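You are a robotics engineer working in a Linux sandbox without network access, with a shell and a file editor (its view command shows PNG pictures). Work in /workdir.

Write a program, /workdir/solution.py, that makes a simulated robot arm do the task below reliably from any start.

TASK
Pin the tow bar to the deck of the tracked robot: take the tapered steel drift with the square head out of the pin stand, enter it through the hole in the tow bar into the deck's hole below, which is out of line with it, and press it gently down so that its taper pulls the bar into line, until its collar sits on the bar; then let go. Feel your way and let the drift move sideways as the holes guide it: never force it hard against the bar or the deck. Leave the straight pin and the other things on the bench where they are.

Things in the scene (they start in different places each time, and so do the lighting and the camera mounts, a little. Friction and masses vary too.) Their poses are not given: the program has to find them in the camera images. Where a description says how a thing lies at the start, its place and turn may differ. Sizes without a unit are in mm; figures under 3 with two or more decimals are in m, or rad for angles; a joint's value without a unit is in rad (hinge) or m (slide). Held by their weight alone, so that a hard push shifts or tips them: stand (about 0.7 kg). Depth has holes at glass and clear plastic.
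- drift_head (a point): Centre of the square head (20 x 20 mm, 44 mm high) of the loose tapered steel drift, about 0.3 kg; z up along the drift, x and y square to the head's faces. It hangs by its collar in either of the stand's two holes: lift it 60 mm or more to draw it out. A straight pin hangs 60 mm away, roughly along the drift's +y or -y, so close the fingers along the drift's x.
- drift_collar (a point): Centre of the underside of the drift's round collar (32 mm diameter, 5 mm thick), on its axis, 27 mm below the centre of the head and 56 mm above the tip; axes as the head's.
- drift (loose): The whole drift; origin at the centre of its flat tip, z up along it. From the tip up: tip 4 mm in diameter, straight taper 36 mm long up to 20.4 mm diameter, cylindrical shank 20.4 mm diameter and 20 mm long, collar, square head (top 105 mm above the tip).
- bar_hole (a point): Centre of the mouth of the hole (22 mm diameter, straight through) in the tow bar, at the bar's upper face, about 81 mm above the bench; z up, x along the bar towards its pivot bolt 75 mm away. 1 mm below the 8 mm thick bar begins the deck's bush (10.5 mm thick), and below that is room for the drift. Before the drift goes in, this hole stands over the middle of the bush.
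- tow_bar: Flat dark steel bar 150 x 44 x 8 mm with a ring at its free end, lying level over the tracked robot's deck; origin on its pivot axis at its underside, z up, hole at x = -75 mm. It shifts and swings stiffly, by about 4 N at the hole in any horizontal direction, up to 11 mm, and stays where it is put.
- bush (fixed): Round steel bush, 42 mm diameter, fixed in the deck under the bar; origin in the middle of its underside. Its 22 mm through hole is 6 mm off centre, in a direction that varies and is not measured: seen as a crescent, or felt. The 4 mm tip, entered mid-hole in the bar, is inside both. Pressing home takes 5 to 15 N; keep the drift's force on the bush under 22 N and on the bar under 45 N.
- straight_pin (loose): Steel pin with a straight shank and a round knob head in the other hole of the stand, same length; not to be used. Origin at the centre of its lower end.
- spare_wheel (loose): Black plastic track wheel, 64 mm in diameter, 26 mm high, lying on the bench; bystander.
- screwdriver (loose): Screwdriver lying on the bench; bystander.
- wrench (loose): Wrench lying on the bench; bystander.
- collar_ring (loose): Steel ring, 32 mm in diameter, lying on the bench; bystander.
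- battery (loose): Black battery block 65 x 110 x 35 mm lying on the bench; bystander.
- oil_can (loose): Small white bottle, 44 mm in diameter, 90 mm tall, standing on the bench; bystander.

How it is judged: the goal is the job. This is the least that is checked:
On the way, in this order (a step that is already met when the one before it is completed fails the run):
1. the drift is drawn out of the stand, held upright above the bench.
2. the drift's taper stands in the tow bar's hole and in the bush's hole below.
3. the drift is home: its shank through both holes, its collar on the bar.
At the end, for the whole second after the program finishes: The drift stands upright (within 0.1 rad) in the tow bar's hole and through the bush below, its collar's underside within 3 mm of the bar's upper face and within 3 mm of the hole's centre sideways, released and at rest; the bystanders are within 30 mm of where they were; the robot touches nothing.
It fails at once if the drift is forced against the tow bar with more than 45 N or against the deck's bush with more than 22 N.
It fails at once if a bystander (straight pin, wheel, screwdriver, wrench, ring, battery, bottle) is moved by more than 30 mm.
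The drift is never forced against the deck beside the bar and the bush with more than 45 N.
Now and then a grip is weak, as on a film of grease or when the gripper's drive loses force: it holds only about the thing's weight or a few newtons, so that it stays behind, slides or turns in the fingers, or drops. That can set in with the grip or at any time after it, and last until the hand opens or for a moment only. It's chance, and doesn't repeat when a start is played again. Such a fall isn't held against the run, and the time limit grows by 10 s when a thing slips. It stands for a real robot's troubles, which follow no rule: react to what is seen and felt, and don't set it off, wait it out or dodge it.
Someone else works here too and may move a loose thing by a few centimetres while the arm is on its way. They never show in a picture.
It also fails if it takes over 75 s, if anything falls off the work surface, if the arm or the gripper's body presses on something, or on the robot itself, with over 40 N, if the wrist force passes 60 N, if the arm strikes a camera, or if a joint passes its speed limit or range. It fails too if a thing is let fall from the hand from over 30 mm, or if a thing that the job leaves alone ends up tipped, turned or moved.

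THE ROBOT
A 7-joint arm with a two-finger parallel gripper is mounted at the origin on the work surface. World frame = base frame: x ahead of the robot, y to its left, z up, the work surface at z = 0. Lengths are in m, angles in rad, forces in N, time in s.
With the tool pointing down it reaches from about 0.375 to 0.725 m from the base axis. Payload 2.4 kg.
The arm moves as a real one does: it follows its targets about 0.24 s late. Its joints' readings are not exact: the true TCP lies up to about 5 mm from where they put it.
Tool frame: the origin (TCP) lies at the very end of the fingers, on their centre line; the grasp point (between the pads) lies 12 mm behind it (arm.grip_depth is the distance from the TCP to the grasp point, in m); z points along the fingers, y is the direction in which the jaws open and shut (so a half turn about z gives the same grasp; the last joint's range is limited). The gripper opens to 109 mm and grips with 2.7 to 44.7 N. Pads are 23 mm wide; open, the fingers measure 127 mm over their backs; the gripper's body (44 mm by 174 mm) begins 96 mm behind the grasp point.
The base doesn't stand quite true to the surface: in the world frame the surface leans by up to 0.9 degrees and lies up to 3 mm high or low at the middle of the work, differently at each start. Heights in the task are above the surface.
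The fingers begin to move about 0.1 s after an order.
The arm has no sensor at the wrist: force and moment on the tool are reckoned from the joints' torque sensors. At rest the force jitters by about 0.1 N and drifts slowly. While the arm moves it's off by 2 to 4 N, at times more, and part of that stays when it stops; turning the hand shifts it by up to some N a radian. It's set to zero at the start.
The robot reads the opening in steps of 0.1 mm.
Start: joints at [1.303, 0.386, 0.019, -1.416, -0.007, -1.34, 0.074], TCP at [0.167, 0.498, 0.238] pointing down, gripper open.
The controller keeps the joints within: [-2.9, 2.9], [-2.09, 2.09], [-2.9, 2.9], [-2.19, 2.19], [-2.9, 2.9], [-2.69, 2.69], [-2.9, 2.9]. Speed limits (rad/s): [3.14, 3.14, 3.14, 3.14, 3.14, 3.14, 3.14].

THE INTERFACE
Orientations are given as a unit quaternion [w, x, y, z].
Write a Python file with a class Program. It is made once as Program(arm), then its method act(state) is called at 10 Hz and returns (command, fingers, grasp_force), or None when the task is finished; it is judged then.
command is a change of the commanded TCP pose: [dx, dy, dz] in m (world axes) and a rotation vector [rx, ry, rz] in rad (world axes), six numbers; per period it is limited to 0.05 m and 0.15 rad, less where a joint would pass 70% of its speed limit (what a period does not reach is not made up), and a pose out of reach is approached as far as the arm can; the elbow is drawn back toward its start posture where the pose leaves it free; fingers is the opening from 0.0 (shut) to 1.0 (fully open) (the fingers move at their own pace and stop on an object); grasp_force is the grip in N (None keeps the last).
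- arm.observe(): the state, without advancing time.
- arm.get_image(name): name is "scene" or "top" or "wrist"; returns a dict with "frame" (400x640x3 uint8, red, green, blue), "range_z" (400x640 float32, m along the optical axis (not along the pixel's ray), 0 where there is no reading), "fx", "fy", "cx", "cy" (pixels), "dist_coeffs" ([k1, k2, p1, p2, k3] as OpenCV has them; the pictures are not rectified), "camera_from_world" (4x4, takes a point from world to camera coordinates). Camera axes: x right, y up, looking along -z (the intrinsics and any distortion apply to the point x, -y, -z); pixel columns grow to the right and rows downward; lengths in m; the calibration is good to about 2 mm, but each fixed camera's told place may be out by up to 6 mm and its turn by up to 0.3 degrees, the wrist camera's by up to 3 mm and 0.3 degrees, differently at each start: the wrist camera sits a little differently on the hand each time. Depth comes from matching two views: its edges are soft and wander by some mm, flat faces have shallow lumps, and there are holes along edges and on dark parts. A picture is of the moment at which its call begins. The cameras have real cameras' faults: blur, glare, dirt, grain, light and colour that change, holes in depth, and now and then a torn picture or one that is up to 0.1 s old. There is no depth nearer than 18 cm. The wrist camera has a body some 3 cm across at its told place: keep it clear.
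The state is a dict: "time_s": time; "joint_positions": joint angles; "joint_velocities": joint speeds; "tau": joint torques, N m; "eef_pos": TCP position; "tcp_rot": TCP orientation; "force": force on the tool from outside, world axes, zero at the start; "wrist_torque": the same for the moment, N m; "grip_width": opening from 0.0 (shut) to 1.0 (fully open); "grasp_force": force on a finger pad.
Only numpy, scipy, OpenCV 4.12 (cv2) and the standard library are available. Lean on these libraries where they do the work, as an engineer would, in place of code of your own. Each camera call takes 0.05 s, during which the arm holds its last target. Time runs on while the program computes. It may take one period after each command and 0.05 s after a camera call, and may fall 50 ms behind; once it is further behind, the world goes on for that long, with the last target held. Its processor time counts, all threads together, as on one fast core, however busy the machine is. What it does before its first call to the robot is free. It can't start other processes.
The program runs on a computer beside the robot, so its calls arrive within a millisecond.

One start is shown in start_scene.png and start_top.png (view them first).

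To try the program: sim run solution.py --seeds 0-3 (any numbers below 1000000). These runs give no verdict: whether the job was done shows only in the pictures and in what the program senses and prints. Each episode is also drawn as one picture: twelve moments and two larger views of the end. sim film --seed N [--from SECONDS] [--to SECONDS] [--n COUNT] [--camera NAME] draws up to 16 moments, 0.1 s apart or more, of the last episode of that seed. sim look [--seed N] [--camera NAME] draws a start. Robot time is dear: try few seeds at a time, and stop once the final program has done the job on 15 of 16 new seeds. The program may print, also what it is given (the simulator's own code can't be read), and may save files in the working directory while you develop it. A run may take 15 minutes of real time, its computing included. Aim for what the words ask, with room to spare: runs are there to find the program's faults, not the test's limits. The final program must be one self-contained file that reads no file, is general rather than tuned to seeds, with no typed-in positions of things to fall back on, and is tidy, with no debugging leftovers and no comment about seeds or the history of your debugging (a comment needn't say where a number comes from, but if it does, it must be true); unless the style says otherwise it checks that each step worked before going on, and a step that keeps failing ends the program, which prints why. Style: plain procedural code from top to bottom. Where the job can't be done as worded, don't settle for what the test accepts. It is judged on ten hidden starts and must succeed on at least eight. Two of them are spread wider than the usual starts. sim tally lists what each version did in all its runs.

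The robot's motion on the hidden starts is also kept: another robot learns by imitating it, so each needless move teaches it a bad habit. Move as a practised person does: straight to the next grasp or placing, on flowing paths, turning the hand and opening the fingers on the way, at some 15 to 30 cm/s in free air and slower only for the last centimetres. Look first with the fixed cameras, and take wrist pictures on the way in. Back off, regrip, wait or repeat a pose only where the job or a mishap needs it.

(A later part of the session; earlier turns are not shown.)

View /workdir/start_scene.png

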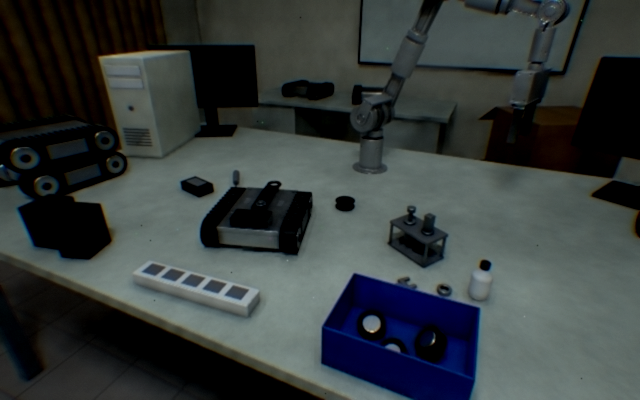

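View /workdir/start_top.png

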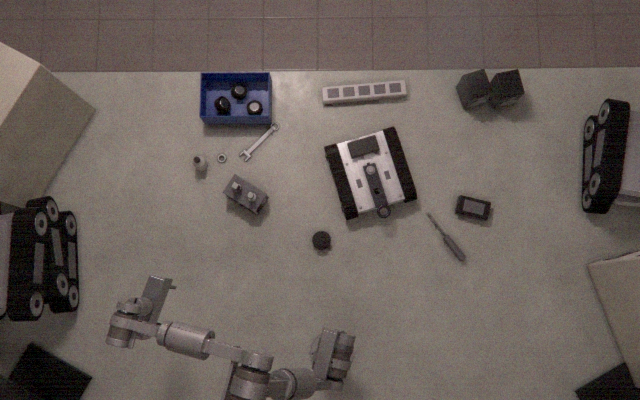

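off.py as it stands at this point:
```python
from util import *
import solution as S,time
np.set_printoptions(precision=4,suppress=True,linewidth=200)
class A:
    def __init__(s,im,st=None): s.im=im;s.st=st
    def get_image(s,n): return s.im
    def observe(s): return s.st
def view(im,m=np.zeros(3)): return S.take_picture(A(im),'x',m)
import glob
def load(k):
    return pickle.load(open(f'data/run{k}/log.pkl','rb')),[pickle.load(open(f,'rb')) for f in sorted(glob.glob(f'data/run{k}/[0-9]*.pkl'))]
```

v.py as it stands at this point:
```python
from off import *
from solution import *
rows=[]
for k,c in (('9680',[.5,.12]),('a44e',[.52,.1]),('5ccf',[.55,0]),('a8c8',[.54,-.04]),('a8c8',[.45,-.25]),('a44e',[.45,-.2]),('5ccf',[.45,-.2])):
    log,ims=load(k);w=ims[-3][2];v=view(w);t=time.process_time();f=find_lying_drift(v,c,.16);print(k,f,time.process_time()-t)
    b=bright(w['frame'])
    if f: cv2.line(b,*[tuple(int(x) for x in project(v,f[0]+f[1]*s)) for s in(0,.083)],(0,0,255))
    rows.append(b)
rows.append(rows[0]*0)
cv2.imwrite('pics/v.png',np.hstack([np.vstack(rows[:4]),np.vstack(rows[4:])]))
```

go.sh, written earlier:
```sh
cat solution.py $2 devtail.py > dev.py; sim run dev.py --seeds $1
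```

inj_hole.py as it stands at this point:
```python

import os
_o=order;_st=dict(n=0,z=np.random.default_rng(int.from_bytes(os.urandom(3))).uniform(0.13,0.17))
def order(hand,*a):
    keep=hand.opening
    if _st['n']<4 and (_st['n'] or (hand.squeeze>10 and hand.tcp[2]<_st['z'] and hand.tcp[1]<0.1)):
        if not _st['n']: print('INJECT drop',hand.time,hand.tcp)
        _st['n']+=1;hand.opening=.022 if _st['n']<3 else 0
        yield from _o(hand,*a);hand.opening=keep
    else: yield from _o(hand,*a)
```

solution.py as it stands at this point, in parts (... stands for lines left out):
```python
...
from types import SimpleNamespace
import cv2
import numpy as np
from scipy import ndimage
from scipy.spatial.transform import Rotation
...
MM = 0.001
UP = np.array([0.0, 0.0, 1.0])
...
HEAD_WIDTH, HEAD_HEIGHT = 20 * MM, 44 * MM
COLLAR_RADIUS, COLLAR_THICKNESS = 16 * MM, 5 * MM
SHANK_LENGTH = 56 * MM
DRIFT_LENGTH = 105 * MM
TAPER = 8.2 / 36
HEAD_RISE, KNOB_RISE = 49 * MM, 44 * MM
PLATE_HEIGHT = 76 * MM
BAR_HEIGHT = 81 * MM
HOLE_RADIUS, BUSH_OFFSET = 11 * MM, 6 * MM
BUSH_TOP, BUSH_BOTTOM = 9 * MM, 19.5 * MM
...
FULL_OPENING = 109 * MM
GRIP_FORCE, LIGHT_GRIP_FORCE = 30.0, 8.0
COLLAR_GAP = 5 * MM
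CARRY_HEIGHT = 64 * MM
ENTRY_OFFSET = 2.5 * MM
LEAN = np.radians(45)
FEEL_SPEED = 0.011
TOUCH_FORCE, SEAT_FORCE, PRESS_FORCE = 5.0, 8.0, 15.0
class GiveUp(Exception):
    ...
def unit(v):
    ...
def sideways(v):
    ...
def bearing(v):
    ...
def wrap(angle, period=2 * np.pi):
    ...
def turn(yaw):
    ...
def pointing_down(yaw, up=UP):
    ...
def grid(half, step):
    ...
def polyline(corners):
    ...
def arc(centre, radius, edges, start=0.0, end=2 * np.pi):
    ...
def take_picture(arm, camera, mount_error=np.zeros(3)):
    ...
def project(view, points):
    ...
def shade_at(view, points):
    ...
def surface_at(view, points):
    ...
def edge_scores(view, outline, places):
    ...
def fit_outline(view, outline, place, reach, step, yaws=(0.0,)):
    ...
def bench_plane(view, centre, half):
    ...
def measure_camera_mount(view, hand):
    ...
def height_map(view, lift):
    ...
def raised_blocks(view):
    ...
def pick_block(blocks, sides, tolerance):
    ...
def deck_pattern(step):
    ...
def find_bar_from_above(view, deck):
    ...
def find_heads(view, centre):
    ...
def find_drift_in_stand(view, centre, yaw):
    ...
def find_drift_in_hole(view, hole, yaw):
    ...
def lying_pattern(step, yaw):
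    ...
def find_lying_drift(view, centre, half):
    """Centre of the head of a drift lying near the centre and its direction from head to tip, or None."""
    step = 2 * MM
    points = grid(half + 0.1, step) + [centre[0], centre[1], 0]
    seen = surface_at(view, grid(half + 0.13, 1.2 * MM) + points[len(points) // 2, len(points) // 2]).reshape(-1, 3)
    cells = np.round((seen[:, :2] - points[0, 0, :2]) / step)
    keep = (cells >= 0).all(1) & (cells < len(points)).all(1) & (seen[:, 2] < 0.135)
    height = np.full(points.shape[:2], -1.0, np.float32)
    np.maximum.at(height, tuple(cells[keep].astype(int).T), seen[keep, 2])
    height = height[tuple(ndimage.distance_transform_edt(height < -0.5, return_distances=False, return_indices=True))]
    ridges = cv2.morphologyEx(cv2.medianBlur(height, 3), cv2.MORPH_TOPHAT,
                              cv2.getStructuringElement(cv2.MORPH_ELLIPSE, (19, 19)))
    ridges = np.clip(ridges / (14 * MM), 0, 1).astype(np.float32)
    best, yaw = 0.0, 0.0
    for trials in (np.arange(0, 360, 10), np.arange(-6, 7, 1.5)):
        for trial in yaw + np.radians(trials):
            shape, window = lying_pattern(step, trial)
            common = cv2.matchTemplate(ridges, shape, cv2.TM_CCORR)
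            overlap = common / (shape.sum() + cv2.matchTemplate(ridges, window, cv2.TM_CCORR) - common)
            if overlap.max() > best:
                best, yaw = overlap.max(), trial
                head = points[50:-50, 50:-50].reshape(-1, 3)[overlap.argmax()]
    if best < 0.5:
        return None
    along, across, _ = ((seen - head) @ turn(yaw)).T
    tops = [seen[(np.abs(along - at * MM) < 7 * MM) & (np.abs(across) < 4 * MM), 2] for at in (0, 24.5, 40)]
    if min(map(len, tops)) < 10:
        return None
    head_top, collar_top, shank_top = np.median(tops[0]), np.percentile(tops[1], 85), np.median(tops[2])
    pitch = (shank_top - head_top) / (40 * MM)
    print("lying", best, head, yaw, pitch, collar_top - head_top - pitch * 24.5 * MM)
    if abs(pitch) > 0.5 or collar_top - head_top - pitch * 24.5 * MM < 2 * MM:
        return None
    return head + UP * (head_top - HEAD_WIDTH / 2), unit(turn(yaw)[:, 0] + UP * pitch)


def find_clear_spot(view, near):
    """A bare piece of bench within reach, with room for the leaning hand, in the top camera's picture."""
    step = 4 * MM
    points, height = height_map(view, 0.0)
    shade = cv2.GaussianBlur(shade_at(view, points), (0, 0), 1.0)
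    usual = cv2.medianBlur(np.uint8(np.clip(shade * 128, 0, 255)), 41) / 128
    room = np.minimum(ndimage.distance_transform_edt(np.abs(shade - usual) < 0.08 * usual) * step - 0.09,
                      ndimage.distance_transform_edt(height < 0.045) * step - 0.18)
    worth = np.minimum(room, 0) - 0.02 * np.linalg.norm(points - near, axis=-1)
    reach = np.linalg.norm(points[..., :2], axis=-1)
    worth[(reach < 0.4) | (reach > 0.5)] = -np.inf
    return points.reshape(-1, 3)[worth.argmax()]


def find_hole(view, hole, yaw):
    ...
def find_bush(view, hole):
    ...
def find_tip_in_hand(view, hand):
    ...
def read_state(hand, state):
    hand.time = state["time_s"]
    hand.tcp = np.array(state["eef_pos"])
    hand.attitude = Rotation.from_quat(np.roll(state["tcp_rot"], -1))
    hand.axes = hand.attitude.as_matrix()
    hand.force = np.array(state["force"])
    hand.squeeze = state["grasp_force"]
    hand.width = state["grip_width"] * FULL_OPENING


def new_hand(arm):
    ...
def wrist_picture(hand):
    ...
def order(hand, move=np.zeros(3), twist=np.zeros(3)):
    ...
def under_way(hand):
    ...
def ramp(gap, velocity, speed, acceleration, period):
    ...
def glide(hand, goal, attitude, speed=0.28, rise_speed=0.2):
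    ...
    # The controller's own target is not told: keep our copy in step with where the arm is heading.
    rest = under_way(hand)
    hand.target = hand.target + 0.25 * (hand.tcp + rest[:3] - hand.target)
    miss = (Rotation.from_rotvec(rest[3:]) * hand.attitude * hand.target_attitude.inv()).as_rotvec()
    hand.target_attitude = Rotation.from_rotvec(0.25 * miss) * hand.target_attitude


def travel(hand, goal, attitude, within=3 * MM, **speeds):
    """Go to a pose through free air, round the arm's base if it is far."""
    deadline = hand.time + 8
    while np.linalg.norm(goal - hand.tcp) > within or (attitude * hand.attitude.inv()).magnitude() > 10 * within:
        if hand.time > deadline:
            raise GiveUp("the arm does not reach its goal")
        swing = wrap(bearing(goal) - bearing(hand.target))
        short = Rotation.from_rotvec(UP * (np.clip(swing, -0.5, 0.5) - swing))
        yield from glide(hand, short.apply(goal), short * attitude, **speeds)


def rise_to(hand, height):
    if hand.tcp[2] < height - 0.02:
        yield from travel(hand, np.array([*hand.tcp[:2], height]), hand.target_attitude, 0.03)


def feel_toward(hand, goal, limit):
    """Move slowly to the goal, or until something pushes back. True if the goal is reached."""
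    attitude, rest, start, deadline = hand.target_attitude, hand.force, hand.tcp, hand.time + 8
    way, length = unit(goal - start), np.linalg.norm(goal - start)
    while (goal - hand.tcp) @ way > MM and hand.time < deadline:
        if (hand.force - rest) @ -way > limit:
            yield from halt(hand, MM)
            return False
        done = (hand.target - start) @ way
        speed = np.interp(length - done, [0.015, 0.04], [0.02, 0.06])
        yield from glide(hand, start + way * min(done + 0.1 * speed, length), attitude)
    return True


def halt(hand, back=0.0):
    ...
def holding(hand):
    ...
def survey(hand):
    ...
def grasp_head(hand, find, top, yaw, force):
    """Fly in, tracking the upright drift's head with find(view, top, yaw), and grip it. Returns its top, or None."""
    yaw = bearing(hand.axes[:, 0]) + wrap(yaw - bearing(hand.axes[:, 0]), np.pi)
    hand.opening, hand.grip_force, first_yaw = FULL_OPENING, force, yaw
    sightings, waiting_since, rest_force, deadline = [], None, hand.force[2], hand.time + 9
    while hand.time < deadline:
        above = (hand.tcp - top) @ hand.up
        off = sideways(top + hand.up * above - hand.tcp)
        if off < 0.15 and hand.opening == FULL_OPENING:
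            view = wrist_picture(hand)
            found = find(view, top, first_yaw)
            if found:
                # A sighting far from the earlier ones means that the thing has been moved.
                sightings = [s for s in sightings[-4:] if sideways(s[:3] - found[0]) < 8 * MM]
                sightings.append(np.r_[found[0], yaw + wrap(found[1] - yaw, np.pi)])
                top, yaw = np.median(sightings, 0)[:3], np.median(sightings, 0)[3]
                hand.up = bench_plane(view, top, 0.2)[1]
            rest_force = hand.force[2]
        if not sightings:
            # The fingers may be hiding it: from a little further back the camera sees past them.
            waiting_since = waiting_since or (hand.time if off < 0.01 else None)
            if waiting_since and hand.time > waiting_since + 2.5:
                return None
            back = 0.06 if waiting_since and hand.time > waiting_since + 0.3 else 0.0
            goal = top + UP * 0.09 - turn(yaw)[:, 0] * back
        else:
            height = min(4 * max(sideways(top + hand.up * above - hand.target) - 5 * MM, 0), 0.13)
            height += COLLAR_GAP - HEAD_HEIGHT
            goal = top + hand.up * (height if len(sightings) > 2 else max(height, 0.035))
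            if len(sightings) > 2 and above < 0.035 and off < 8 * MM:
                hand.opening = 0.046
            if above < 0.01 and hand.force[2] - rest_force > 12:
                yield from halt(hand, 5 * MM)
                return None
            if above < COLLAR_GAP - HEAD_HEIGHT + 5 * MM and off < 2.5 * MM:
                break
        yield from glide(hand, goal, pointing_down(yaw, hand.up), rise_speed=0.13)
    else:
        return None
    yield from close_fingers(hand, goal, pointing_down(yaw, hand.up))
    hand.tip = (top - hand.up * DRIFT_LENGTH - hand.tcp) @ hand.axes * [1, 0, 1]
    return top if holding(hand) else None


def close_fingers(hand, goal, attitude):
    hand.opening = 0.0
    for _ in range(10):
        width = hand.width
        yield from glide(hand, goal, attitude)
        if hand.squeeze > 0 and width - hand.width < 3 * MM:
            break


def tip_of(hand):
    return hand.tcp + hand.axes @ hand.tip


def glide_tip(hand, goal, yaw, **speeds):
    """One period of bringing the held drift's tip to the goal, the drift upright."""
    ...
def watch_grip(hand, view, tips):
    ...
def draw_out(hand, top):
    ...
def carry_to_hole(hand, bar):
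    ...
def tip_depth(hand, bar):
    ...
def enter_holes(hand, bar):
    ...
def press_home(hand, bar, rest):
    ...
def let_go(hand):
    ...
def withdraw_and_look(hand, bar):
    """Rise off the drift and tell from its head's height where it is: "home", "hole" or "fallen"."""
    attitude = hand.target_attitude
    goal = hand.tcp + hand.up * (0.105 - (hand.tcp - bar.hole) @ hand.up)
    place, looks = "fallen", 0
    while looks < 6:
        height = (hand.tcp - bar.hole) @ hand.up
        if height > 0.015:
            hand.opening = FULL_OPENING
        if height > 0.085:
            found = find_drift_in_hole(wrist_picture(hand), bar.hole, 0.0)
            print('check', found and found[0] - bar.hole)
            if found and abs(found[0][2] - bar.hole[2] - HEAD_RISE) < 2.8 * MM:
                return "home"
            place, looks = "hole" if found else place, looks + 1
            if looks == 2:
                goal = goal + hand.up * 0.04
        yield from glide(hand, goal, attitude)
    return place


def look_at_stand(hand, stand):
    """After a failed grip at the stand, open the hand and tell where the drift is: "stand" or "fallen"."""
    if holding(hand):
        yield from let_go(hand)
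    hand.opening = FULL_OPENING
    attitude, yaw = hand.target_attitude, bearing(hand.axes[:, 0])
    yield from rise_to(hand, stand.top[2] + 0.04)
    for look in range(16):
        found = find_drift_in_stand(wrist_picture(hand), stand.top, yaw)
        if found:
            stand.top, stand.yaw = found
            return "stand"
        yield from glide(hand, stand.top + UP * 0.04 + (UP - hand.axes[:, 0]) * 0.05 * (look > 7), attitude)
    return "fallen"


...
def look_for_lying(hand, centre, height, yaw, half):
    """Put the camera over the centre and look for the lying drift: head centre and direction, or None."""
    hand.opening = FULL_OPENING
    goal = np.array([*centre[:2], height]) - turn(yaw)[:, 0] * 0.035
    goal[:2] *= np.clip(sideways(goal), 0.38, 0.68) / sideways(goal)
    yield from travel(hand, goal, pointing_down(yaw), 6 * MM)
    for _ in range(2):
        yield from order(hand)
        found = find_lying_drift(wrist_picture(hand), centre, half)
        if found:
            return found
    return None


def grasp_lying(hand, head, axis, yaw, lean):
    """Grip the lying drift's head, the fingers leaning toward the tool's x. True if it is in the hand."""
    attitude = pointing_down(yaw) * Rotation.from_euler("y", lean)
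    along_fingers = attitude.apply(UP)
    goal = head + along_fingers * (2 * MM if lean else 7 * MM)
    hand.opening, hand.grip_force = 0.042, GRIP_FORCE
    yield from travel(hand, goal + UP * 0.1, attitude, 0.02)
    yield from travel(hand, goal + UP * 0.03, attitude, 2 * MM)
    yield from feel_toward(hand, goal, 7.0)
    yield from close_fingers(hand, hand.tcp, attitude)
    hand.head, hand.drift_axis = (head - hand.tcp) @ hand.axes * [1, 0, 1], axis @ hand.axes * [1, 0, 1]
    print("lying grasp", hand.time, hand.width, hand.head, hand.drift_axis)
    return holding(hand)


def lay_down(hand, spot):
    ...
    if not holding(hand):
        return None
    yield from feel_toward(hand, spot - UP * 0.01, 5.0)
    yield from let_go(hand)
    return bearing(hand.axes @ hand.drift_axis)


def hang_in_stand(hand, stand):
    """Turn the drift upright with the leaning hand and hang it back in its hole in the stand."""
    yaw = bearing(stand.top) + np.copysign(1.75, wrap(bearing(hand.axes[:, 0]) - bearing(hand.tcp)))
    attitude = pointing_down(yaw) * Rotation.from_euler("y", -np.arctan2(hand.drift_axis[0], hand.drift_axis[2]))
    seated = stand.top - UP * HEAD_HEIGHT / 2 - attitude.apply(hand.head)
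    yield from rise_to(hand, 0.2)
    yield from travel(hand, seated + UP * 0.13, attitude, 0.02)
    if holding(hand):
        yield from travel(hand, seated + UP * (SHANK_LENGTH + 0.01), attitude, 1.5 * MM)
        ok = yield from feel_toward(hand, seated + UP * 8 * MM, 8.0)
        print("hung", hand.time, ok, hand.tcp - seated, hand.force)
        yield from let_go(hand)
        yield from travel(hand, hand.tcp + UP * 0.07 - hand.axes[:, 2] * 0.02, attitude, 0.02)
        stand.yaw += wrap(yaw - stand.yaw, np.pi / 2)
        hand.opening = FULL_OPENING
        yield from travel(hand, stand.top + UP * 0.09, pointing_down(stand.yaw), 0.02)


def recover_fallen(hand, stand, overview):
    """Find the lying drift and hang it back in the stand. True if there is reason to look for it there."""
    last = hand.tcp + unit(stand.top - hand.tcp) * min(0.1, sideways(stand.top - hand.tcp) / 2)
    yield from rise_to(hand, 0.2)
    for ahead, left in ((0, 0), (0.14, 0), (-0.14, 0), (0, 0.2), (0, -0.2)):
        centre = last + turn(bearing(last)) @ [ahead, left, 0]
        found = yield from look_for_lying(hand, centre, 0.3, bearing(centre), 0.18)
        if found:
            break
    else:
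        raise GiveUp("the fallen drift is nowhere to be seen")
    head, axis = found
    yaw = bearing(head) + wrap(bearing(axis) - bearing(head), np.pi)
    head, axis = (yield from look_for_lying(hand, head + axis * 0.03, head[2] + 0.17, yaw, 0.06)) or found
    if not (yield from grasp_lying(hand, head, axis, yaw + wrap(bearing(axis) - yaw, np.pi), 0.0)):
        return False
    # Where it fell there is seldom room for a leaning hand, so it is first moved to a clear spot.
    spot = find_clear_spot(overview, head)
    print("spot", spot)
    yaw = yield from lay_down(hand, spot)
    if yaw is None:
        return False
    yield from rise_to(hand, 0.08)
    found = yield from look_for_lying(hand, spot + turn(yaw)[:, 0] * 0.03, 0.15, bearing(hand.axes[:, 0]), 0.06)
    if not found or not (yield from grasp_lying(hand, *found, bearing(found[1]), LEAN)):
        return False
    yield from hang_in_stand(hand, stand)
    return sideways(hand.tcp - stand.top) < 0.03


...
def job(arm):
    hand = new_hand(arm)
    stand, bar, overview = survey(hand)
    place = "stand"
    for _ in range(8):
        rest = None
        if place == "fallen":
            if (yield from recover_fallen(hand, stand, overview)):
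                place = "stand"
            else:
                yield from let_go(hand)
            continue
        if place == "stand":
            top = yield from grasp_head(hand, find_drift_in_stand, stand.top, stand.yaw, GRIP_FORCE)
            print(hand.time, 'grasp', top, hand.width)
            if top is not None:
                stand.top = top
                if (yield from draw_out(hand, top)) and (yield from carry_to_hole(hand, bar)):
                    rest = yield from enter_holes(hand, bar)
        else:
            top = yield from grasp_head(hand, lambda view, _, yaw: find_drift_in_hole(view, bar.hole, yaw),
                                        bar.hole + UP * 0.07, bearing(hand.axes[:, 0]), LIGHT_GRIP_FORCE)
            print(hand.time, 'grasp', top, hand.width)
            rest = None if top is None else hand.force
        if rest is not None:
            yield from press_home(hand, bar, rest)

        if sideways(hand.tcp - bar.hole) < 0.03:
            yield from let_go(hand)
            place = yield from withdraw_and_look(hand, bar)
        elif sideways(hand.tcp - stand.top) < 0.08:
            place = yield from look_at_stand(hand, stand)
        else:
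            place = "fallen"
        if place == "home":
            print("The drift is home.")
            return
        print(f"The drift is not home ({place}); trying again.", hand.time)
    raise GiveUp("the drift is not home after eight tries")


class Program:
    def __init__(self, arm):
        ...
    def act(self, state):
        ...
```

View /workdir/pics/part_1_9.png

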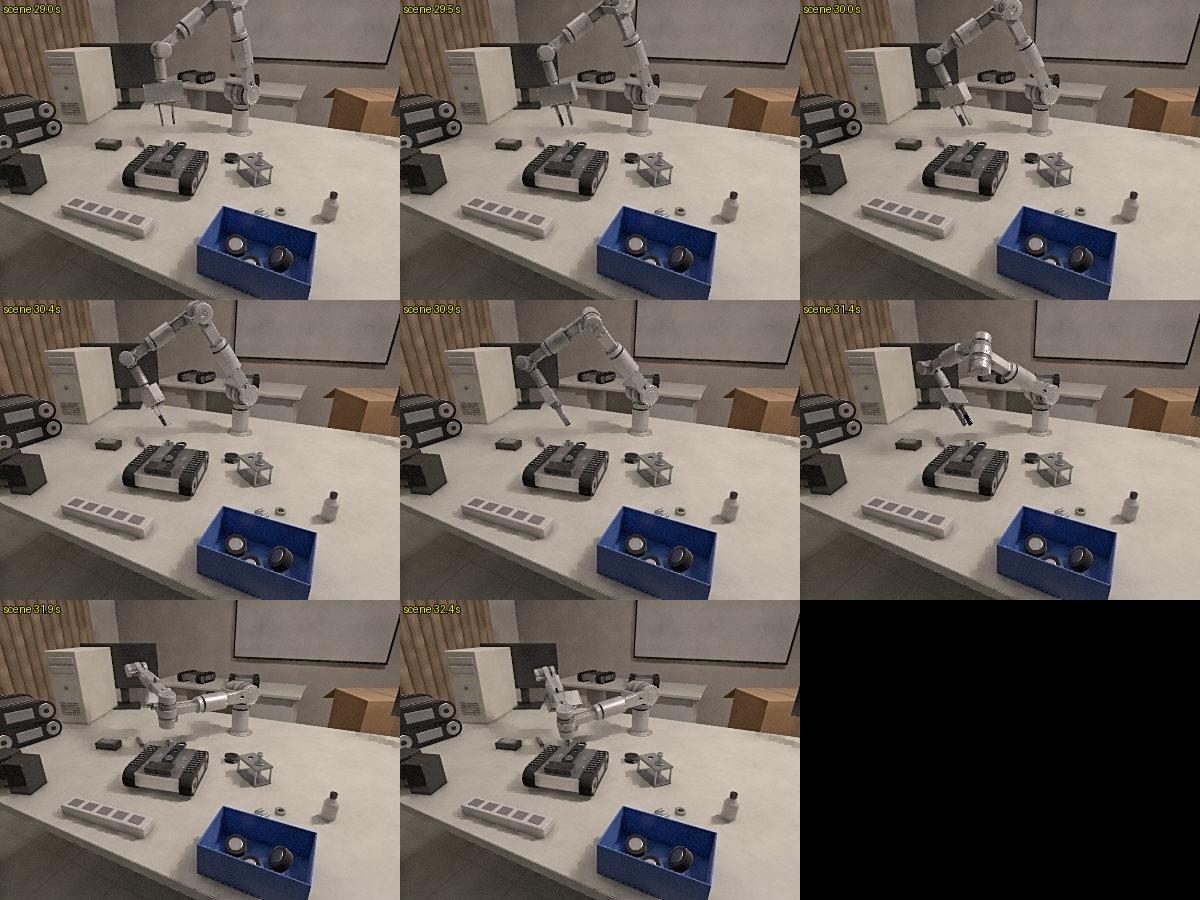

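```bash
cd /workdir; python3 - <<'E'
s=open('solution.py').read()
def rep(a,b):
    global s
    assert s.count(a)==1,(a,s.count(a));s=s.replace(a,b)
def between(a,b,new):
    global s
    i=s.index(a);j=s.index(b,i);s=s[:i]+new+s[j:]
between("def travel(","def rise_to",'''def wrist_turn(attitude, place):
    """Yaw of the tool's x from the arm's outward direction; the last joint cannot take it through a half turn."""
    return wrap(bearing(attitude.apply([0, 1, 0])) + np.pi / 2 - bearing(place))


def travel(hand, goal, attitude, within=3 * MM):
    """Go to a pose through free air, round the arm's base, and turning the hand the way it can."""
    deadline = hand.time + 8
    while np.linalg.norm(goal - hand.tcp) > within or (attitude * hand.attitude.inv()).magnitude() > 10 * within:
        if hand.time > deadline:
            raise GiveUp("the arm does not reach its goal")
        swing = wrap(bearing(goal) - bearing(hand.target))
        twist = wrist_turn(attitude, goal) - wrist_turn(hand.target_attitude, hand.target)
        swing_later, twist_later = swing - np.clip(swing, -0.5, 0.5), twist - np.clip(twist, -1.5, 1.5)
        yield from glide(hand, turn(-swing_later) @ goal,
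                         Rotation.from_rotvec(-UP * (swing_later + twist_later)) * attitude)


''')
rep("""    yaw = bearing(hand.axes[:, 0]) + wrap(yaw - bearing(hand.axes[:, 0]), np.pi)
""","""    easy = bearing(top) + np.clip(wrist_turn(hand.attitude, top), -0.8, 0.8)
    yaw = easy + wrap(yaw - easy, np.pi)
""")
rep("(reach < 0.4) | (reach > 0.5)","(reach < 0.43) | (reach > 0.55)")
rep("""    return head + UP * (head_top - HEAD_WIDTH / 2), unit(turn(yaw)[:, 0] + UP * pitch)
""","""    in_the_way = (seen[:, 2] > head_top + 0.02) & (np.abs(across) < 0.045)
    at_head, at_shank = (np.sum(in_the_way & (np.abs(along - at * MM) < 0.02)) for at in (0, 42))
    return SimpleNamespace(head=head + UP * (head_top - HEAD_WIDTH / 2), axis=unit(turn(yaw)[:, 0] + UP * pitch),
                           hemmed_in=at_head > at_shank + 5)
""")
rep('''"""Centre of the head of a drift lying near the centre and its direction from head to tip, or None."""''','''"""A drift lying near the centre (centre of its head, axis toward its tip, whether the head is hemmed in), or None."""''')
rep("look for the lying drift: head centre and direction, or None.","look for the lying drift.")
between("def grasp_lying","def hang_in_stand",'''def grasp_lying(hand, drift, yaw, lean):
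    """Grip the lying drift, the fingers leaning toward the tool's x. True if it is in the hand."""
    attitude = pointing_down(yaw) * Rotation.from_euler("y", lean)
    goal = drift.head + drift.axis * 42 * MM * drift.hemmed_in + attitude.apply(UP) * (2 * MM if lean else 7 * MM)
    hand.opening, hand.grip_force = 0.036, GRIP_FORCE
    yield from travel(hand, np.array([*goal[:2], goal[2] + 0.03 if lean else 0.125]), attitude, 2 * MM)
    reached = yield from feel_toward(hand, goal, 7.0)
    if not reached and hand.tcp[2] > goal[2] + 8 * MM:
        return False
    yield from close_fingers(hand, hand.tcp, attitude)
    hand.head, hand.drift_axis = (drift.head - hand.tcp) @ hand.axes * [1, 0, 1], drift.axis @ hand.axes * [1, 0, 1]
    print("lying grasp", hand.time, hand.width, hand.head, hand.drift_axis, drift.hemmed_in, reached)
    return hand.width > 0.016


def lay_down(hand, spot):
    """Lay the drift on the spot, its tip slanting toward the arm's base. Returns the tip's yaw, or None if it is lost."""
    tip_yaw = bearing(spot) + np.copysign(2.0, wrap(bearing(hand.axes @ hand.drift_axis) - bearing(hand.tcp)))
    attitude = pointing_down(tip_yaw if hand.drift_axis[0] > 0 else tip_yaw + np.pi)
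    spot = spot - attitude.apply(hand.head) * (1 - UP)
    yield from rise_to(hand, 0.17)
    yield from travel(hand, spot + UP * 0.17, attitude, 0.06)
    yield from travel(hand, spot + UP * 0.035, attitude, 5 * MM)
    if hand.width < 0.016:
        return None
    yield from feel_toward(hand, spot - UP * 0.01, 5.0)
    yield from let_go(hand)
    return tip_yaw


''')
rep("np.copysign(1.75, wrap(bearing(hand.axes[:, 0]) - bearing(hand.tcp)))","np.copysign(1.5, wrist_turn(hand.attitude, hand.tcp))")
between("    head, axis = found\n","    yield from hang_in_stand",'''    yaw = bearing(found.head) + wrap(bearing(found.axis) - bearing(found.head), np.pi)
    found = (yield from look_for_lying(hand, found.head + found.axis * 0.03, found.head[2] + 0.17, yaw, 0.06)) or found
    if not (yield from grasp_lying(hand, found, yaw + wrap(bearing(found.axis) - yaw, np.pi), 0.0)):
        return False
    # Where it fell there is seldom room for a leaning hand, so it is first moved to a clear spot.
    spot = find_clear_spot(overview, found.head)
    print("spot", spot)
    yaw = yield from lay_down(hand, spot)
    if yaw is None:
        return False
    yield from rise_to(hand, 0.08)
    found = yield from look_for_lying(hand, spot + turn(yaw)[:, 0] * 0.03, 0.14, yaw, 0.06)
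    if not found or not (yield from grasp_lying(hand, found, bearing(found.axis), LEAN)):
        return False
''')
rep("speed = np.interp(length - done, [0.015, 0.04], [0.02, 0.06])","speed = np.interp(length - done, [0.01, 0.03], [0.02, 0.04])")
rep("""        if sideways(hand.tcp - bar.hole) < 0.03:""","""        if sideways(hand.tcp - bar.hole) < 0.03:""")
open('solution.py','w').write(s)
E
bash go.sh 8-11 inj_drop.py > out.txt; grep -v " d [1-5]" out.txt | grep -v " hole \["
```

```text
seed 8: ran (80.43 s, 2.92 s of it while the program computed)
  peaks (forces smoothed over 0.04 s; joint_speed as a share of its limit): {'wrist_N': 28.2, 'joint_speed': 0.49}
  printed:
    3.25 grasp [0.4449 0.2415 0.1191] 0.019983333333333336
    INJECT drop 4.8 [0.508  0.1057 0.216 ]
    check None
    check None
    check None
    check None
    check None
    check None
    The drift is not home (fallen); trying again. 6.8
    lying 0.76941687 [ 0.5642 -0.0719  0.    ] 1.5969762655748114 0.06124171122132843 0.005244383186058323
    lying 0.81701857 [ 0.5654 -0.066   0.    ] 1.6231562043547265 0.06921810523814742 0.005418986899221982
    lying grasp 13.9333 0.035969999999999995 [ 0.     -0.     -0.0069] [-0.9976 -0.     -0.069 ] False True
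    spot [ 0.376  -0.212   0.0044]
    lying 0.8015248 [ 0.3745 -0.2161  0.    ] 1.4922565104551517 0.13192107204693174 0.004277465446231872
    lying grasp 26.8167 0.035969999999999995 [-0.001   0.     -0.0017] [ 0.7914 -0.      0.6112] False True
    hung 32.0167 False [ 0.0024 -0.0018  0.0604] [ 0.8359  5.8897 12.9869]
    36.9667 grasp None 0.109
    The drift is not home (fallen); trying again. 39.4167
    lying 0.50273603 [0.412  0.1786 0.    ] 3.516838442768574 -1.1209517768555368 -0.009360765165201287
    lying 0.59884965 [0.2787 0.3297 0.    ] 1.7191493132144147 0.05096190741439299 0.0015978430387554503
    lying 0.6175147 [0.2787 0.3297 0.    ] 1.6929693744344996 0.043570728652275736 0.001582098384195231
    lying 0.7292167 [0.2803 0.3355 0.    ] 1.7191493132144147 -0.015989105307974427 0.0038346965574952243
    lying 0.74864566 [0.2818 0.3352 0.    ] 1.6929693744344996 -0.024018422887057966 0.004798603255936209
    lying grasp 54.2583 0.026523333333333336 [ 0.0001 -0.     -0.0067] [ 0.9997 -0.      0.0245] False True
    spot [0.26   0.348  0.0036]
    lying 0.7536202 [0.2587 0.3463 0.    ] 2.9146998508305306 -0.007819355412450046 0.00458340024283264
    lying grasp 64.325 0.026523333333333336 [-0.      0.     -0.0021] [ 0.7004 -0.      0.7138] False True
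    70.625 grasp [0.4442 0.2403 0.1193] 0.02034666666666667
    check [ 0.0045 -0.0009  0.0477]
    The drift is home.
    saved run c339 t 79.075
seed 9: ran (49.81 s, 0.76 s of it while the program computed)
  peaks (forces smoothed over 0.04 s; joint_speed as a share of its limit): {'wrist_N': 22.7, 'joint_speed': 0.31}
  printed:
    3.6 grasp [0.4422 0.1866 0.1167] 0.019862222222222222
    INJECT drop 4.7 [0.4547 0.159  0.202 ]
    The drift is not home (fallen); trying again. 5.3
    lying 0.7737787 [0.536  0.0594 0.    ] 1.9722220547535925 0.09977676285333331 0.003688244496577953
    lying 0.8038158 [0.5364 0.0569 0.    ] 1.9722220547535925 0.11950348750507378 0.004790461918302133
    lying grasp 14.2167 0.019620000000000002 [ 0.0417  0.     -0.002 ] [-0.9929 -0.     -0.1187] True True
    spot [0.312  0.348  0.0023]
    lying 0.8083921 [0.3134 0.3469 0.    ] 2.844886680750757 0.13689532710230573 0.005272136380575903
    lying grasp 27.8083 0.035969999999999995 [-0.0022 -0.     -0.0003] [ 0.7936 -0.      0.6084] False False
    hung 35.2083 False [-0.0002  0.0011  0.0094] [0.0847 3.9076 4.5871]
    40.2083 grasp [0.4374 0.1943 0.1167] 0.021315555555555553
    check [-0.0045  0.0003  0.0486]
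    The drift is home.
    saved run ad5f t 48.4583
seed 10: ran (50.33 s, 0.88 s of it while the program computed)
  peaks (forces smoothed over 0.04 s; joint_speed as a share of its limit): {'wrist_N': 16.24, 'joint_speed': 0.46}
  printed:
    3.85 grasp [0.5414 0.1883 0.1226] 0.019862222222222222
    INJECT drop 5.4 [0.5683 0.0416 0.2088]
    The drift is not home (fallen); trying again. 6.0
    lying 0.6724941 [ 0.5848 -0.1337  0.    ] 1.6231562043547265 -0.07790718732120366 0.004708117749056251
    lying 0.67827594 [ 0.5872 -0.1298  0.    ] 1.6493361431346414 -0.0681948461729559 0.005352702197878841
    lying grasp 15.2 0.019862222222222222 [-0.     -0.     -0.0077] [-0.9977  0.      0.0683] False True
    spot [ 0.292  -0.464  -0.0065]
    lying 0.82281834 [ 0.2864 -0.4689  0.    ] 0.9948376736367678 0.12471275850235095 0.005177688036851407
    lying grasp 28.3667 0.020225555555555556 [-0.0003 -0.     -0.0019] [ 0.789  -0.      0.6144] False True
    hung 35.9667 True [-0.0004  0.0007  0.0086] [ 1.0119 -3.3028  0.1016]
    40.1667 grasp [0.5402 0.1927 0.1228] 0.019862222222222222
    check [-0.0054  0.0008  0.0477]
    The drift is home.
    saved run 9500 t 48.9167
seed 11: ran (48.92 s, 0.97 s of it while the program computed)
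  peaks (forces smoothed over 0.04 s; joint_speed as a share of its limit): {'wrist_N': 15.23, 'joint_speed': 0.48}
  printed:
    3.45 grasp [0.4033 0.2246 0.116 ] 0.019862222222222222
    INJECT drop 4.85 [0.4535 0.1289 0.2035]
    The drift is not home (fallen); trying again. 5.45
    lying 0.72842133 [0.4889 0.0452 0.    ] 2.6179938779914944 0.10096276555323844 0.0033939645331298052
    lying 0.7717224 [0.491  0.0461 0.    ] 2.5918139392115793 0.12854076156099195 0.005245557145048686
    lying grasp 14.1417 0.01949888888888889 [ 0.0417 -0.     -0.0017] [-0.9919 -0.     -0.1271] True True
    spot [ 0.216 -0.372 -0.011]
    lying 0.7736566 [ 0.2113 -0.3775  0.    ] 0.9512044423369096 0.12810610024592342 0.004699051812255493
    lying grasp 27.6667 0.035969999999999995 [-0.0003  0.     -0.0019] [0.79   0.     0.6132] False True
    hung 34.7667 True [-0.0004  0.0001  0.0086] [ 0.4232  3.319  -1.9197]
    38.9667 grasp [0.4002 0.2284 0.1159] 0.019862222222222222
    check [-0.0049 -0.0002  0.0473]
    The drift is home.
    saved run 5a27 t 47.5667
seed 8 drawn, picture: /workdir/pics/film_35_8.png
seed 9 drawn, picture: /workdir/pics/film_35_9.png
seed 10 drawn, picture: /workdir/pics/film_35_10.png
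seed 11 drawn, picture: /workdir/pics/film_35_11.png
4 run
```

```bash
cd /workdir; python3 - <<'E'
s=open('solution.py').read()
def rep(a,b):
    global s
    assert s.count(a)==1,(a,s.count(a));s=s.replace(a,b)
def between(a,b,new):
    global s
    i=s.index(a);j=s.index(b,i);s=s[:i]+new+s[j:]
between("    for _ in range(10):\n        width","def tip_of",'''    for period in range(10):
        width = hand.width
        yield from glide(hand, goal, attitude)
        if period > 1 and width - hand.width < 3 * MM:
            break


''')
rep('    hand.squeeze = state["grasp_force"]\n','')
between("    if holding(hand):\n        yield from travel(hand, seated","def recover_fallen",'''    for along, across in ((0, 0), (-9, 0), (9, 0), (0, 9), (0, -9)):
        if hand.width < 0.016:
            return False
        goal = seated + turn(yaw) @ [along * MM, across * MM, 0]
        yield from travel(hand, goal + UP * (SHANK_LENGTH + 0.01), attitude, 1.5 * MM)
        yield from feel_toward(hand, goal + UP * 8 * MM, 7.0)
        print("hung", hand.time, hand.tcp - seated)
        if hand.tcp[2] - seated[2] < 0.028:
            break
        yield from travel(hand, goal + UP * (SHANK_LENGTH + 0.012), attitude)
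    else:
        raise GiveUp("the drift does not go back into the stand")
    yield from let_go(hand)
    yield from travel(hand, hand.tcp + UP * 0.07 - hand.axes[:, 2] * 0.02, attitude, 0.02)
    stand.yaw += wrap(yaw - stand.yaw, np.pi / 2)
    hand.opening = FULL_OPENING
    yield from travel(hand, stand.top + UP * 0.09, pointing_down(stand.yaw), 0.02)
    return True


''')
rep("its hole in the stand.\"\"\"","its hole in the stand. False if it is lost.\"\"\"")
rep("""    yield from hang_in_stand(hand, stand)
    return sideways(hand.tcp - stand.top) < 0.03
""","""    return (yield from hang_in_stand(hand, stand))
""")
rep("True if there is reason to look for it there.","False if a grip fails on the way.")
rep("hand.up * (0.105 - (hand.tcp - bar.hole) @ hand.up)","hand.up * max(0.105 - (hand.tcp - bar.hole) @ hand.up, 0)")
open('solution.py','w').write(s)
E
sed -i 's/hand.squeeze>10/holding(hand)/' inj_*.py
cat > inj_aim.py <<'E'

_e=enter_holes
def enter_holes(hand,bar):
    bar.hole=bar.hole-bar.bush_way*.009
    return (yield from _e(hand,bar))
E
sed 's/uniform(0.13,0.17)/uniform(0.14,0.165)/' -i inj_hole.py
bash go.sh 12,14,15,16 inj_hole.py > out.txt; grep -v " hole \[" out.txt | awk '!/ d [0-9]/ || NR%4==0'; bash go.sh 17,18 inj_aim.py > out2.txt; grep -v " hole \[" out2.txt| awk '!/ d [0-9]/ || NR%3==0'
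```

```text
seed 12: ran (10.6 s)
  peaks (forces smoothed over 0.04 s; joint_speed as a share of its limit): {'wrist_N': 3.8, 'joint_speed': 0.43}
  printed:
    3.95 grasp [0.5764 0.2087 0.1216] 0.019862222222222222
    INJECT drop 7.85 [ 0.5928 -0.1885  0.1581]
    check [-0.0026 -0.0023  0.0473]
    The drift is home.
    saved run d385 t 9.25
seed 14: ran (9.85 s)
  peaks (forces smoothed over 0.04 s; joint_speed as a share of its limit): {'wrist_N': 3.6, 'joint_speed': 0.46}
  printed:
    3.5 grasp [0.4569 0.3046 0.1179] 0.019862222222222222
    INJECT drop 7.1 [ 0.5412 -0.0505  0.1538]
    check [-0.0029  0.0062  0.0475]
    The drift is home.
    saved run 54d5 t 8.5
seed 15: ran (9.95 s)
  peaks (forces smoothed over 0.04 s; joint_speed as a share of its limit): {'wrist_N': 4.3, 'joint_speed': 0.44}
  printed:
    2.9 grasp [0.355  0.3963 0.1235] 0.019862222222222222
    INJECT drop 7.2 [ 0.6022 -0.0857  0.1477]
    check [ 0.0008 -0.0042  0.047 ]
    The drift is home.
    saved run 2d51 t 8.6
seed 16: ran (9.5 s)
  peaks (forces smoothed over 0.04 s; joint_speed as a share of its limit): {'wrist_N': 3.91, 'joint_speed': 0.41}
  printed:
    3.0 grasp [0.377  0.3929 0.1206] 0.019862222222222222
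    INJECT drop 6.75 [ 0.5882 -0.0248  0.1551]
    check [-0.0006  0.0059  0.0475]
    The drift is home.
    saved run a79d t 8.15
seed 12 drawn, picture: /workdir/pics/film_39_12.png
seed 14 drawn, picture: /workdir/pics/film_39_14.png
seed 15 drawn, picture: /workdir/pics/film_39_15.png
seed 16 drawn, picture: /workdir/pics/film_39_16.png
4 run
seed 17: ran (17.8 s)
  peaks (forces smoothed over 0.04 s; joint_speed as a share of its limit): {'wrist_N': 21.4, 'joint_speed': 0.44}
  printed:
    3.85 grasp [0.5705 0.2429 0.1238] 0.019862222222222222
    The tip touched at a depth of 9 mm; trying beside it.
    12.6 d 14.0 [0.3 0.4 0.9] [5.6 4.8]
    12.9 d 18.3 [1.2 0.4 0.1] [6.3 5.2]
    13.2 d 24.4 [ 2.7 -0.   1.2] [6.5 5. ]
    13.5 d 30.6 [ 4.6 -0.1  3.5] [7.3 4.6]
    13.8 d 36.5 [ 4.7 -1.2  5. ] [8.5 3.5]
    14.1 d 43.4 [5.5 0.1 5. ] [10.1  4.5]
    14.4 d 50.9 [5.3 1.  2.4] [10.8  5.4]
    14.7 d 56.4 [4.7 0.7 5.2] [11.   5.9]
    15.0 d 60.0 [0.9 2.2 7. ] [11.2  6.9]
    check [0.0116 0.0094 0.0474]
    The drift is home.
    saved run 89fd t 16.45
seed 18: ran (22.4 s)
  peaks (forces smoothed over 0.04 s; joint_speed as a share of its limit): {'wrist_N': 11.79, 'joint_speed': 0.19}
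  printed:
    3.85 grasp [0.5511 0.2006 0.1258] 0.019862222222222222
    The tip touched at a depth of 11 mm; trying beside it.
    12.25 d 13.1 [ 0.8 -2.8  0.4] [6.8 2.7]
    12.55 d 17.3 [ 1.5 -0.6  1.9] [7.5 3.1]
    12.85 d 23.3 [ 4.2 -1.   2.2] [8.6 3.5]
    13.15 d 29.5 [ 6.5 -0.6  4.3] [10.   3.8]
    13.45 d 35.6 [ 3.5 -0.8  7.5] [11.6  3.8]
    13.75 d 41.2 [ 3.9 -0.2  6.8] [13.2  3.7]
    14.05 d 46.5 [ 4.  -0.1  6.3] [14.5  4.4]
    14.35 d 53.3 [ 5.  -0.4  4.4] [14.8  4.7]
    14.65 d 58.2 [3.9 1.8 4. ] [14.8  4.7]
    check [0.0133 0.0056 0.0461]
    check [0.0137 0.0053 0.0461]
    check [0.0137 0.0052 0.0461]
    check [0.0134 0.0053 0.0461]
    check [0.0133 0.0047 0.0462]
    check [0.0132 0.0047 0.0462]
    The drift is not home (hole); trying again. 17.1
    18.95 grasp [ 0.6023 -0.1788  0.1311] 0.020104444444444442
    19.15 d 59.0 [-0.3 -0.6  0.8] [14.4  4.7]
    19.45 d 60.2 [-1.8 -1.6  7.8] [14.1  4.7]
    check [0.0135 0.0055 0.0462]
    check [0.014  0.005  0.0462]
    The drift is home.
    saved run 74a4 t 21.05
seed 17 drawn, picture: /workdir/pics/film_41_17.png
seed 18 drawn, picture: /workdir/pics/film_41_18.png
2 run
```

```bash
cd /workdir; cat > v.py <<'E'
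from off import *
from solution import *
log,ims=load('89fd')
for st,c in log:
  if 6<st['time_s']<12.7 or st['time_s']>14.6: print(round(st['time_s'],2),st['eef_pos'],st['force'].round(1),round(st['grip_width']*109,1), None if c is None else (c[0][:3]*1000).round(1))
E
python3 v.py; grep " hole \[" out2.txt
```

```text
6.15 [ 0.5083 -0.0787  0.2088] [-1.2  0.9 -0.6] 19.9 [ 5.5 -6.1 -0.5]
6.3 [ 0.5062 -0.0873  0.2083] [-0.6  1.7 -0.6] 19.9 [2.1 1.7 0.1]
6.45 [ 0.5076 -0.0905  0.2084] [ 0.4  0.5 -1.6] 19.9 [ 0.3 -1.  -0.3]
6.6 [ 0.5111 -0.092   0.2081] [-0.2  1.  -2.2] 19.9 [ -0.3   0.2 -15. ]
6.75 [ 0.5131 -0.094   0.2072] [-0.8  0.8 -1.5] 19.9 [  0.2   0.2 -15. ]
6.9 [ 0.5151 -0.0951  0.2001] [ 0.8  0.1 -1.5] 19.9 [ -0.5  -0.1 -15. ]
7.05 [ 0.5139 -0.0952  0.1866] [ 1.3 -0.3 -2.6] 19.9 [ -0.    0.4 -10.6]
7.2 [ 0.5129 -0.0952  0.172 ] [-0.8  0.3 -2.1] 19.9 [-6.7 -5.6 -4.4]
7.35 [ 0.5129 -0.0951  0.1595] [ 0.   1.5 -1.5] 19.9 [ 0.1  0.1 -0. ]
7.45 [ 0.5115 -0.0967  0.1538] [ 0.9 -0.4 -1.3] 19.9 [-0.1  0.1 -0. ]
7.55 [ 0.5074 -0.0983  0.1499] [-0.9  0.5 -0.5] 19.9 [ 0.3 -0.   0.1]
7.65 [ 0.5067 -0.0992  0.1477] [0.2 0.4 0.1] 19.9 [ 0.   0.1 -2. ]
7.75 [ 0.5063 -0.0996  0.1464] [-0.4 -0.5  0.8] 19.9 [ 0.1  0.  -1.7]
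7.85 [ 0.5062 -0.0997  0.1453] [-0.9  0.4  0. ] 19.9 [ 0.   0.  -1.5]
7.95 [ 0.5063 -0.0997  0.1444] [-0.4  0.8  0.5] 19.9 [ 0.   0.  -1.3]
8.05 [ 0.5063 -0.0997  0.1433] [-0.6  0.2  1.1] 19.9 [ 0.   0.  -1.2]
8.15 [ 0.5064 -0.0997  0.1422] [-0.5 -0.3  1.6] 19.9 [-0.   0.  -1.1]
8.25 [ 0.5064 -0.0997  0.1413] [-0.1 -0.3  1. ] 19.9 [-0.   0.  -1.1]
8.35 [ 0.5065 -0.0997  0.1404] [ 0.  -0.5  0.7] 19.9 [-0.   0.  -1.1]
8.45 [ 0.5066 -0.0997  0.1397] [-0.4 -0.   0.8] 19.9 [-0.   0.  -1.1]
8.55 [ 0.5067 -0.0997  0.139 ] [-0.2 -0.2  1. ] 19.9 [-0.1  0.  -1.1]
8.65 [ 0.5067 -0.0996  0.1378] [-0.9  0.5  0.9] 19.9 [-0.   0.  -1.1]
8.75 [ 0.5065 -0.0996  0.1362] [-0.8  1.3 -0.6] 19.9 [-0.   0.  -1.1]
8.85 [ 0.5065 -0.0996  0.1349] [-0.1  1.   2.9] 19.9 [-0.   0.  -1.1]
8.95 [ 0.5067 -0.0998  0.1347] [-1.4  1.5  8.2] 19.9 [ 0.3 -0.3  6.1]
9.05 [ 0.507  -0.0999  0.1345] [-1.5  1.5 11.8] 19.9 [0. 0. 0.]
9.2 [ 0.5071 -0.1     0.1346] [0.2 1.6 9.1] 19.9 [0. 0. 0.]
9.3 [ 0.5071 -0.1     0.1347] [0.  1.5 7.4] 19.9 [ 0.5 -0.4  7.5]
9.4 [ 0.5072 -0.1001  0.1347] [0.5 1.1 3.9] 19.9 [-0.1  0.1  5.8]
9.5 [ 0.5057 -0.0993  0.136 ] [-0.6  2.  -2.6] 19.9 [ 0.3 -0.2  1.2]
9.6 [ 0.5057 -0.0998  0.1412] [-0.4  0.2 -2.2] 19.9 [ 0.3 -0.   0.5]
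9.7 [ 0.5066 -0.1001  0.146 ] [ 0.3 -1.2 -3.9] 19.9 [0.  0.  0.2]
9.8 [ 0.5071 -0.1002  0.1489] [ 0.2 -0.1 -4.2] 19.9 [ 2.7  3.3 -2.9]
9.9 [ 0.5073 -0.1002  0.1504] [-0.7 -1.2 -3. ] 19.9 [-0.   0.  -0.2]
10.0 [ 0.5075 -0.0993  0.1507] [-0.7 -0.4 -1.8] 19.9 [ 0.1  0.  -0.2]
10.1 [ 0.5081 -0.0986  0.1508] [-0.6 -0.6 -1.8] 19.9 [ 0.2  0.2 -0.5]
10.2 [ 0.5093 -0.0981  0.1507] [-1.1 -0.3 -1.6] 19.9 [-0.   0.3 -2.1]
10.3 [ 0.5099 -0.0976  0.15  ] [-1.   0.3 -0.9] 19.9 [-0.1  0.1 -1.8]
10.4 [ 0.5108 -0.0973  0.1489] [-0.9  0.2 -0.9] 19.9 [-0.3  0.  -1.7]
10.5 [ 0.512  -0.0969  0.1476] [-0.4 -1.1 -0.9] 19.9 [-0.4 -0.2  1.5]
10.6 [ 0.5123 -0.0965  0.1455] [ 0.3 -1.3 -0.8] 19.9 [-0.4 -0.1  1.7]
10.7 [ 0.5114 -0.096   0.1445] [-0.6 -1.1 -1.5] 19.9 [-0.2 -0.2  1.3]
10.8 [ 0.51   -0.0958  0.1444] [ 0.  -0.3 -1.8] 19.9 [ 0.1 -0.1 -2. ]
10.9 [ 0.5091 -0.096   0.1444] [ 0.1 -1.7 -2. ] 19.9 [ 0.3 -0.3  1.7]
11.0 [ 0.509  -0.0963  0.1444] [ 0.3 -1.2 -2. ] 19.9 [ 0.1  0.1 -1.9]
11.1 [ 0.5091 -0.0967  0.1445] [ 0.5 -0.4 -1.7] 19.9 [ 0.1  0.  -1.6]
11.2 [ 0.5094 -0.0969  0.1448] [ 0.1 -0.5 -1.6] 19.9 [ 0.   0.1 -1.4]
11.3 [ 0.5097 -0.097   0.1442] [ 0.3 -0.4 -1.6] 19.9 [-0.   0.1 -1.3]
11.4 [ 0.5097 -0.097   0.1434] [-0.1 -1.2 -2.2] 19.9 [ 0.   0.1 -1.1]
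11.5 [ 0.5098 -0.097   0.1426] [ 0.  -0.8 -1.9] 19.9 [ 0.   0.  -1.1]
11.6 [ 0.5098 -0.0969  0.1419] [ 0.3 -0.4 -2.1] 19.9 [ 0.   0.  -1.1]
11.7 [ 0.51   -0.0969  0.1413] [-0.  -0.9 -1.6] 19.9 [-0.   0.  -1.1]
11.8 [ 0.51   -0.0968  0.14  ] [ 0.5 -1.7 -1.3] 19.9 [-0.   0.  -1.1]
11.9 [ 0.5099 -0.0968  0.1384] [ 1.  -1.  -1.2] 19.9 [-0.   0.  -1.1]
12.0 [ 0.5099 -0.0967  0.1369] [ 0.8 -0.9 -0.3] 19.9 [ 0.   0.  -1.1]
12.1 [ 0.5098 -0.0967  0.1356] [ 0.7 -0.5  0.1] 19.9 [ 0.   0.  -1.1]
12.2 [ 0.5098 -0.0967  0.1343] [ 0.4 -0.7  0.1] 19.9 [ 0.   0.  -1.1]
12.3 [ 0.5098 -0.0966  0.1332] [ 0.4 -0.5  0.8] 19.9 [ 0.   0.  -1.1]
12.4 [ 0.5098 -0.0966  0.132 ] [-0.2 -0.4  0.2] 19.9 [ 0.   0.  -1.1]
12.5 [ 0.5098 -0.0966  0.1309] [-0.4  0.9 -0.6] 19.9 [-0.   0.  -1.1]
12.6 [ 0.5102 -0.0966  0.1298] [-0.5  0.1 -0. ] 19.9 [-0.   0.  -2.2]
14.7 [ 0.5156 -0.0955  0.0874] [3.8 0.4 4.2] 19.9 [ 0.3  0.1 -1.1]
14.8 [ 0.5158 -0.0948  0.0863] [2.4 1.9 4.5] 19.9 [ 0.2  0.1 -1.1]
14.9 [ 0.5159 -0.0944  0.085 ] [0.6 2.6 5.1] 19.9 [ 0.1  0.2 -1. ]
15.0 [ 0.516  -0.0945  0.0838] [-0.   1.9  6.1] 19.9 [ 0.   0.1 -0.9]
15.1 [ 0.5161 -0.0945  0.0831] [-0.1  2.5  8.9] 19.9 [-1.7 -0.5  3. ]
15.25 [ 0.5161 -0.0945  0.0826] [-0.1  2.7 11.7] 19.9 [0. 0. 0.]
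15.35 [ 0.5161 -0.0945  0.0825] [-0.   2.4 12.4] 19.9 [0. 0. 0.]
15.45 [ 0.5161 -0.0945  0.0824] [-0.2  2.2 12.3] 19.9 [0. 0. 0.]
15.55 [ 0.5121 -0.0942  0.0821] [-5.7  2.4 14.4] 28.9 [0. 0. 0.]
15.65 [ 0.508  -0.0937  0.0819] [-10.3   2.6  19.5] 42.0 [-6.6 -0.5  7.5]
15.75 [ 0.5071 -0.0936  0.0819] [-9.8  1.1 16.4] 45.4 [ 0.9 -0.3 15. ]
15.85 [ 0.5071 -0.0936  0.0836] [-3.6  0.6  5.2] 45.9 [ 1.5 -0.2 20. ]
15.95 [ 0.5081 -0.0934  0.0896] [-2.  -0.8  1.6] 46.0 [ 0.1 -0.3 20. ]
16.05 [ 0.5079 -0.0935  0.1032] [-1.5  0.3  1.1] 46.0 [-0.  -0.3 17.5]
16.15 [ 0.51   -0.094   0.1203] [-0.   1.1  0. ] 46.0 [-0.5 -0.1 12.6]
16.25 [ 0.51   -0.0945  0.1379] [1.4 0.5 0.8] 55.1 [-0.3 -0.   7.8]
16.35 [ 0.5097 -0.0951  0.154 ] [1.8 2.1 0.5] 69.2 [-0.2  0.1  2.5]
16.45 [ 0.5093 -0.0952  0.1667] [ 0.6 -0.6  1.7] 83.8 None
    5.85 hole [ 0.5119 -0.0899  0.0782] -60 0.39 False [0.0012 0.     0.0654]
    6.0 hole [ 0.5132 -0.0986  0.0784] -80 0.34 False [0.0012 0.     0.0654]
    6.15 hole [ 0.5114 -0.0934  0.0784] 40 0.95 False [0.0014 0.     0.0653]
    6.3 hole [ 0.5112 -0.0926  0.0783] 30 0.91 True [0.0012 0.     0.0655]
    6.45 hole [ 0.5113 -0.0935  0.0784] 40 0.94 True [0.0014 0.     0.0653]
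    6.6 hole [ 0.5111 -0.0936  0.0785] 40 0.94 True [0.0014 0.     0.0655]
    6.75 hole [ 0.5119 -0.0922  0.0784] 30 0.86 True [0.0014 0.     0.0653]
    6.9 hole [ 0.5114 -0.0937  0.0784] 40 0.93 True [0.0014 0.     0.0654]
    7.05 hole [ 0.5112 -0.093   0.0785] 30 0.92 True [0.0012 0.     0.0656]
    7.2 hole [ 0.5115 -0.0927  0.0785] 30 0.89 False [0.0012 0.     0.0652]
    6.15 hole [ 0.597  -0.1807  0.0848] 10 0.89 False [0.0008 0.     0.0658]
    6.3 hole [ 0.5973 -0.1814  0.0848] 30 0.93 False [0.0008 0.     0.0659]
    6.45 hole [ 0.5972 -0.1805  0.0849] 20 0.92 True [0.0008 0.     0.0658]
    6.6 hole [ 0.5969 -0.1807  0.0849] 20 0.93 True [0.0008 0.     0.0658]
    6.75 hole [ 0.5974 -0.1809  0.085 ] 10 0.87 True [0.0008 0.     0.0657]
    6.9 hole [ 0.5973 -0.1814  0.085 ] 30 0.93 True [0.001  0.     0.0658]
    7.05 hole [ 0.5973 -0.1808  0.0849] 10 0.94 True [0.001  0.     0.0656]
    7.2 hole [ 0.5973 -0.1808  0.0848] 20 0.94 True [0.001  0.     0.0659]
    7.35 hole [ 0.5979 -0.1808  0.0846] 20 0.9 True [0.001  0.     0.0657]
```

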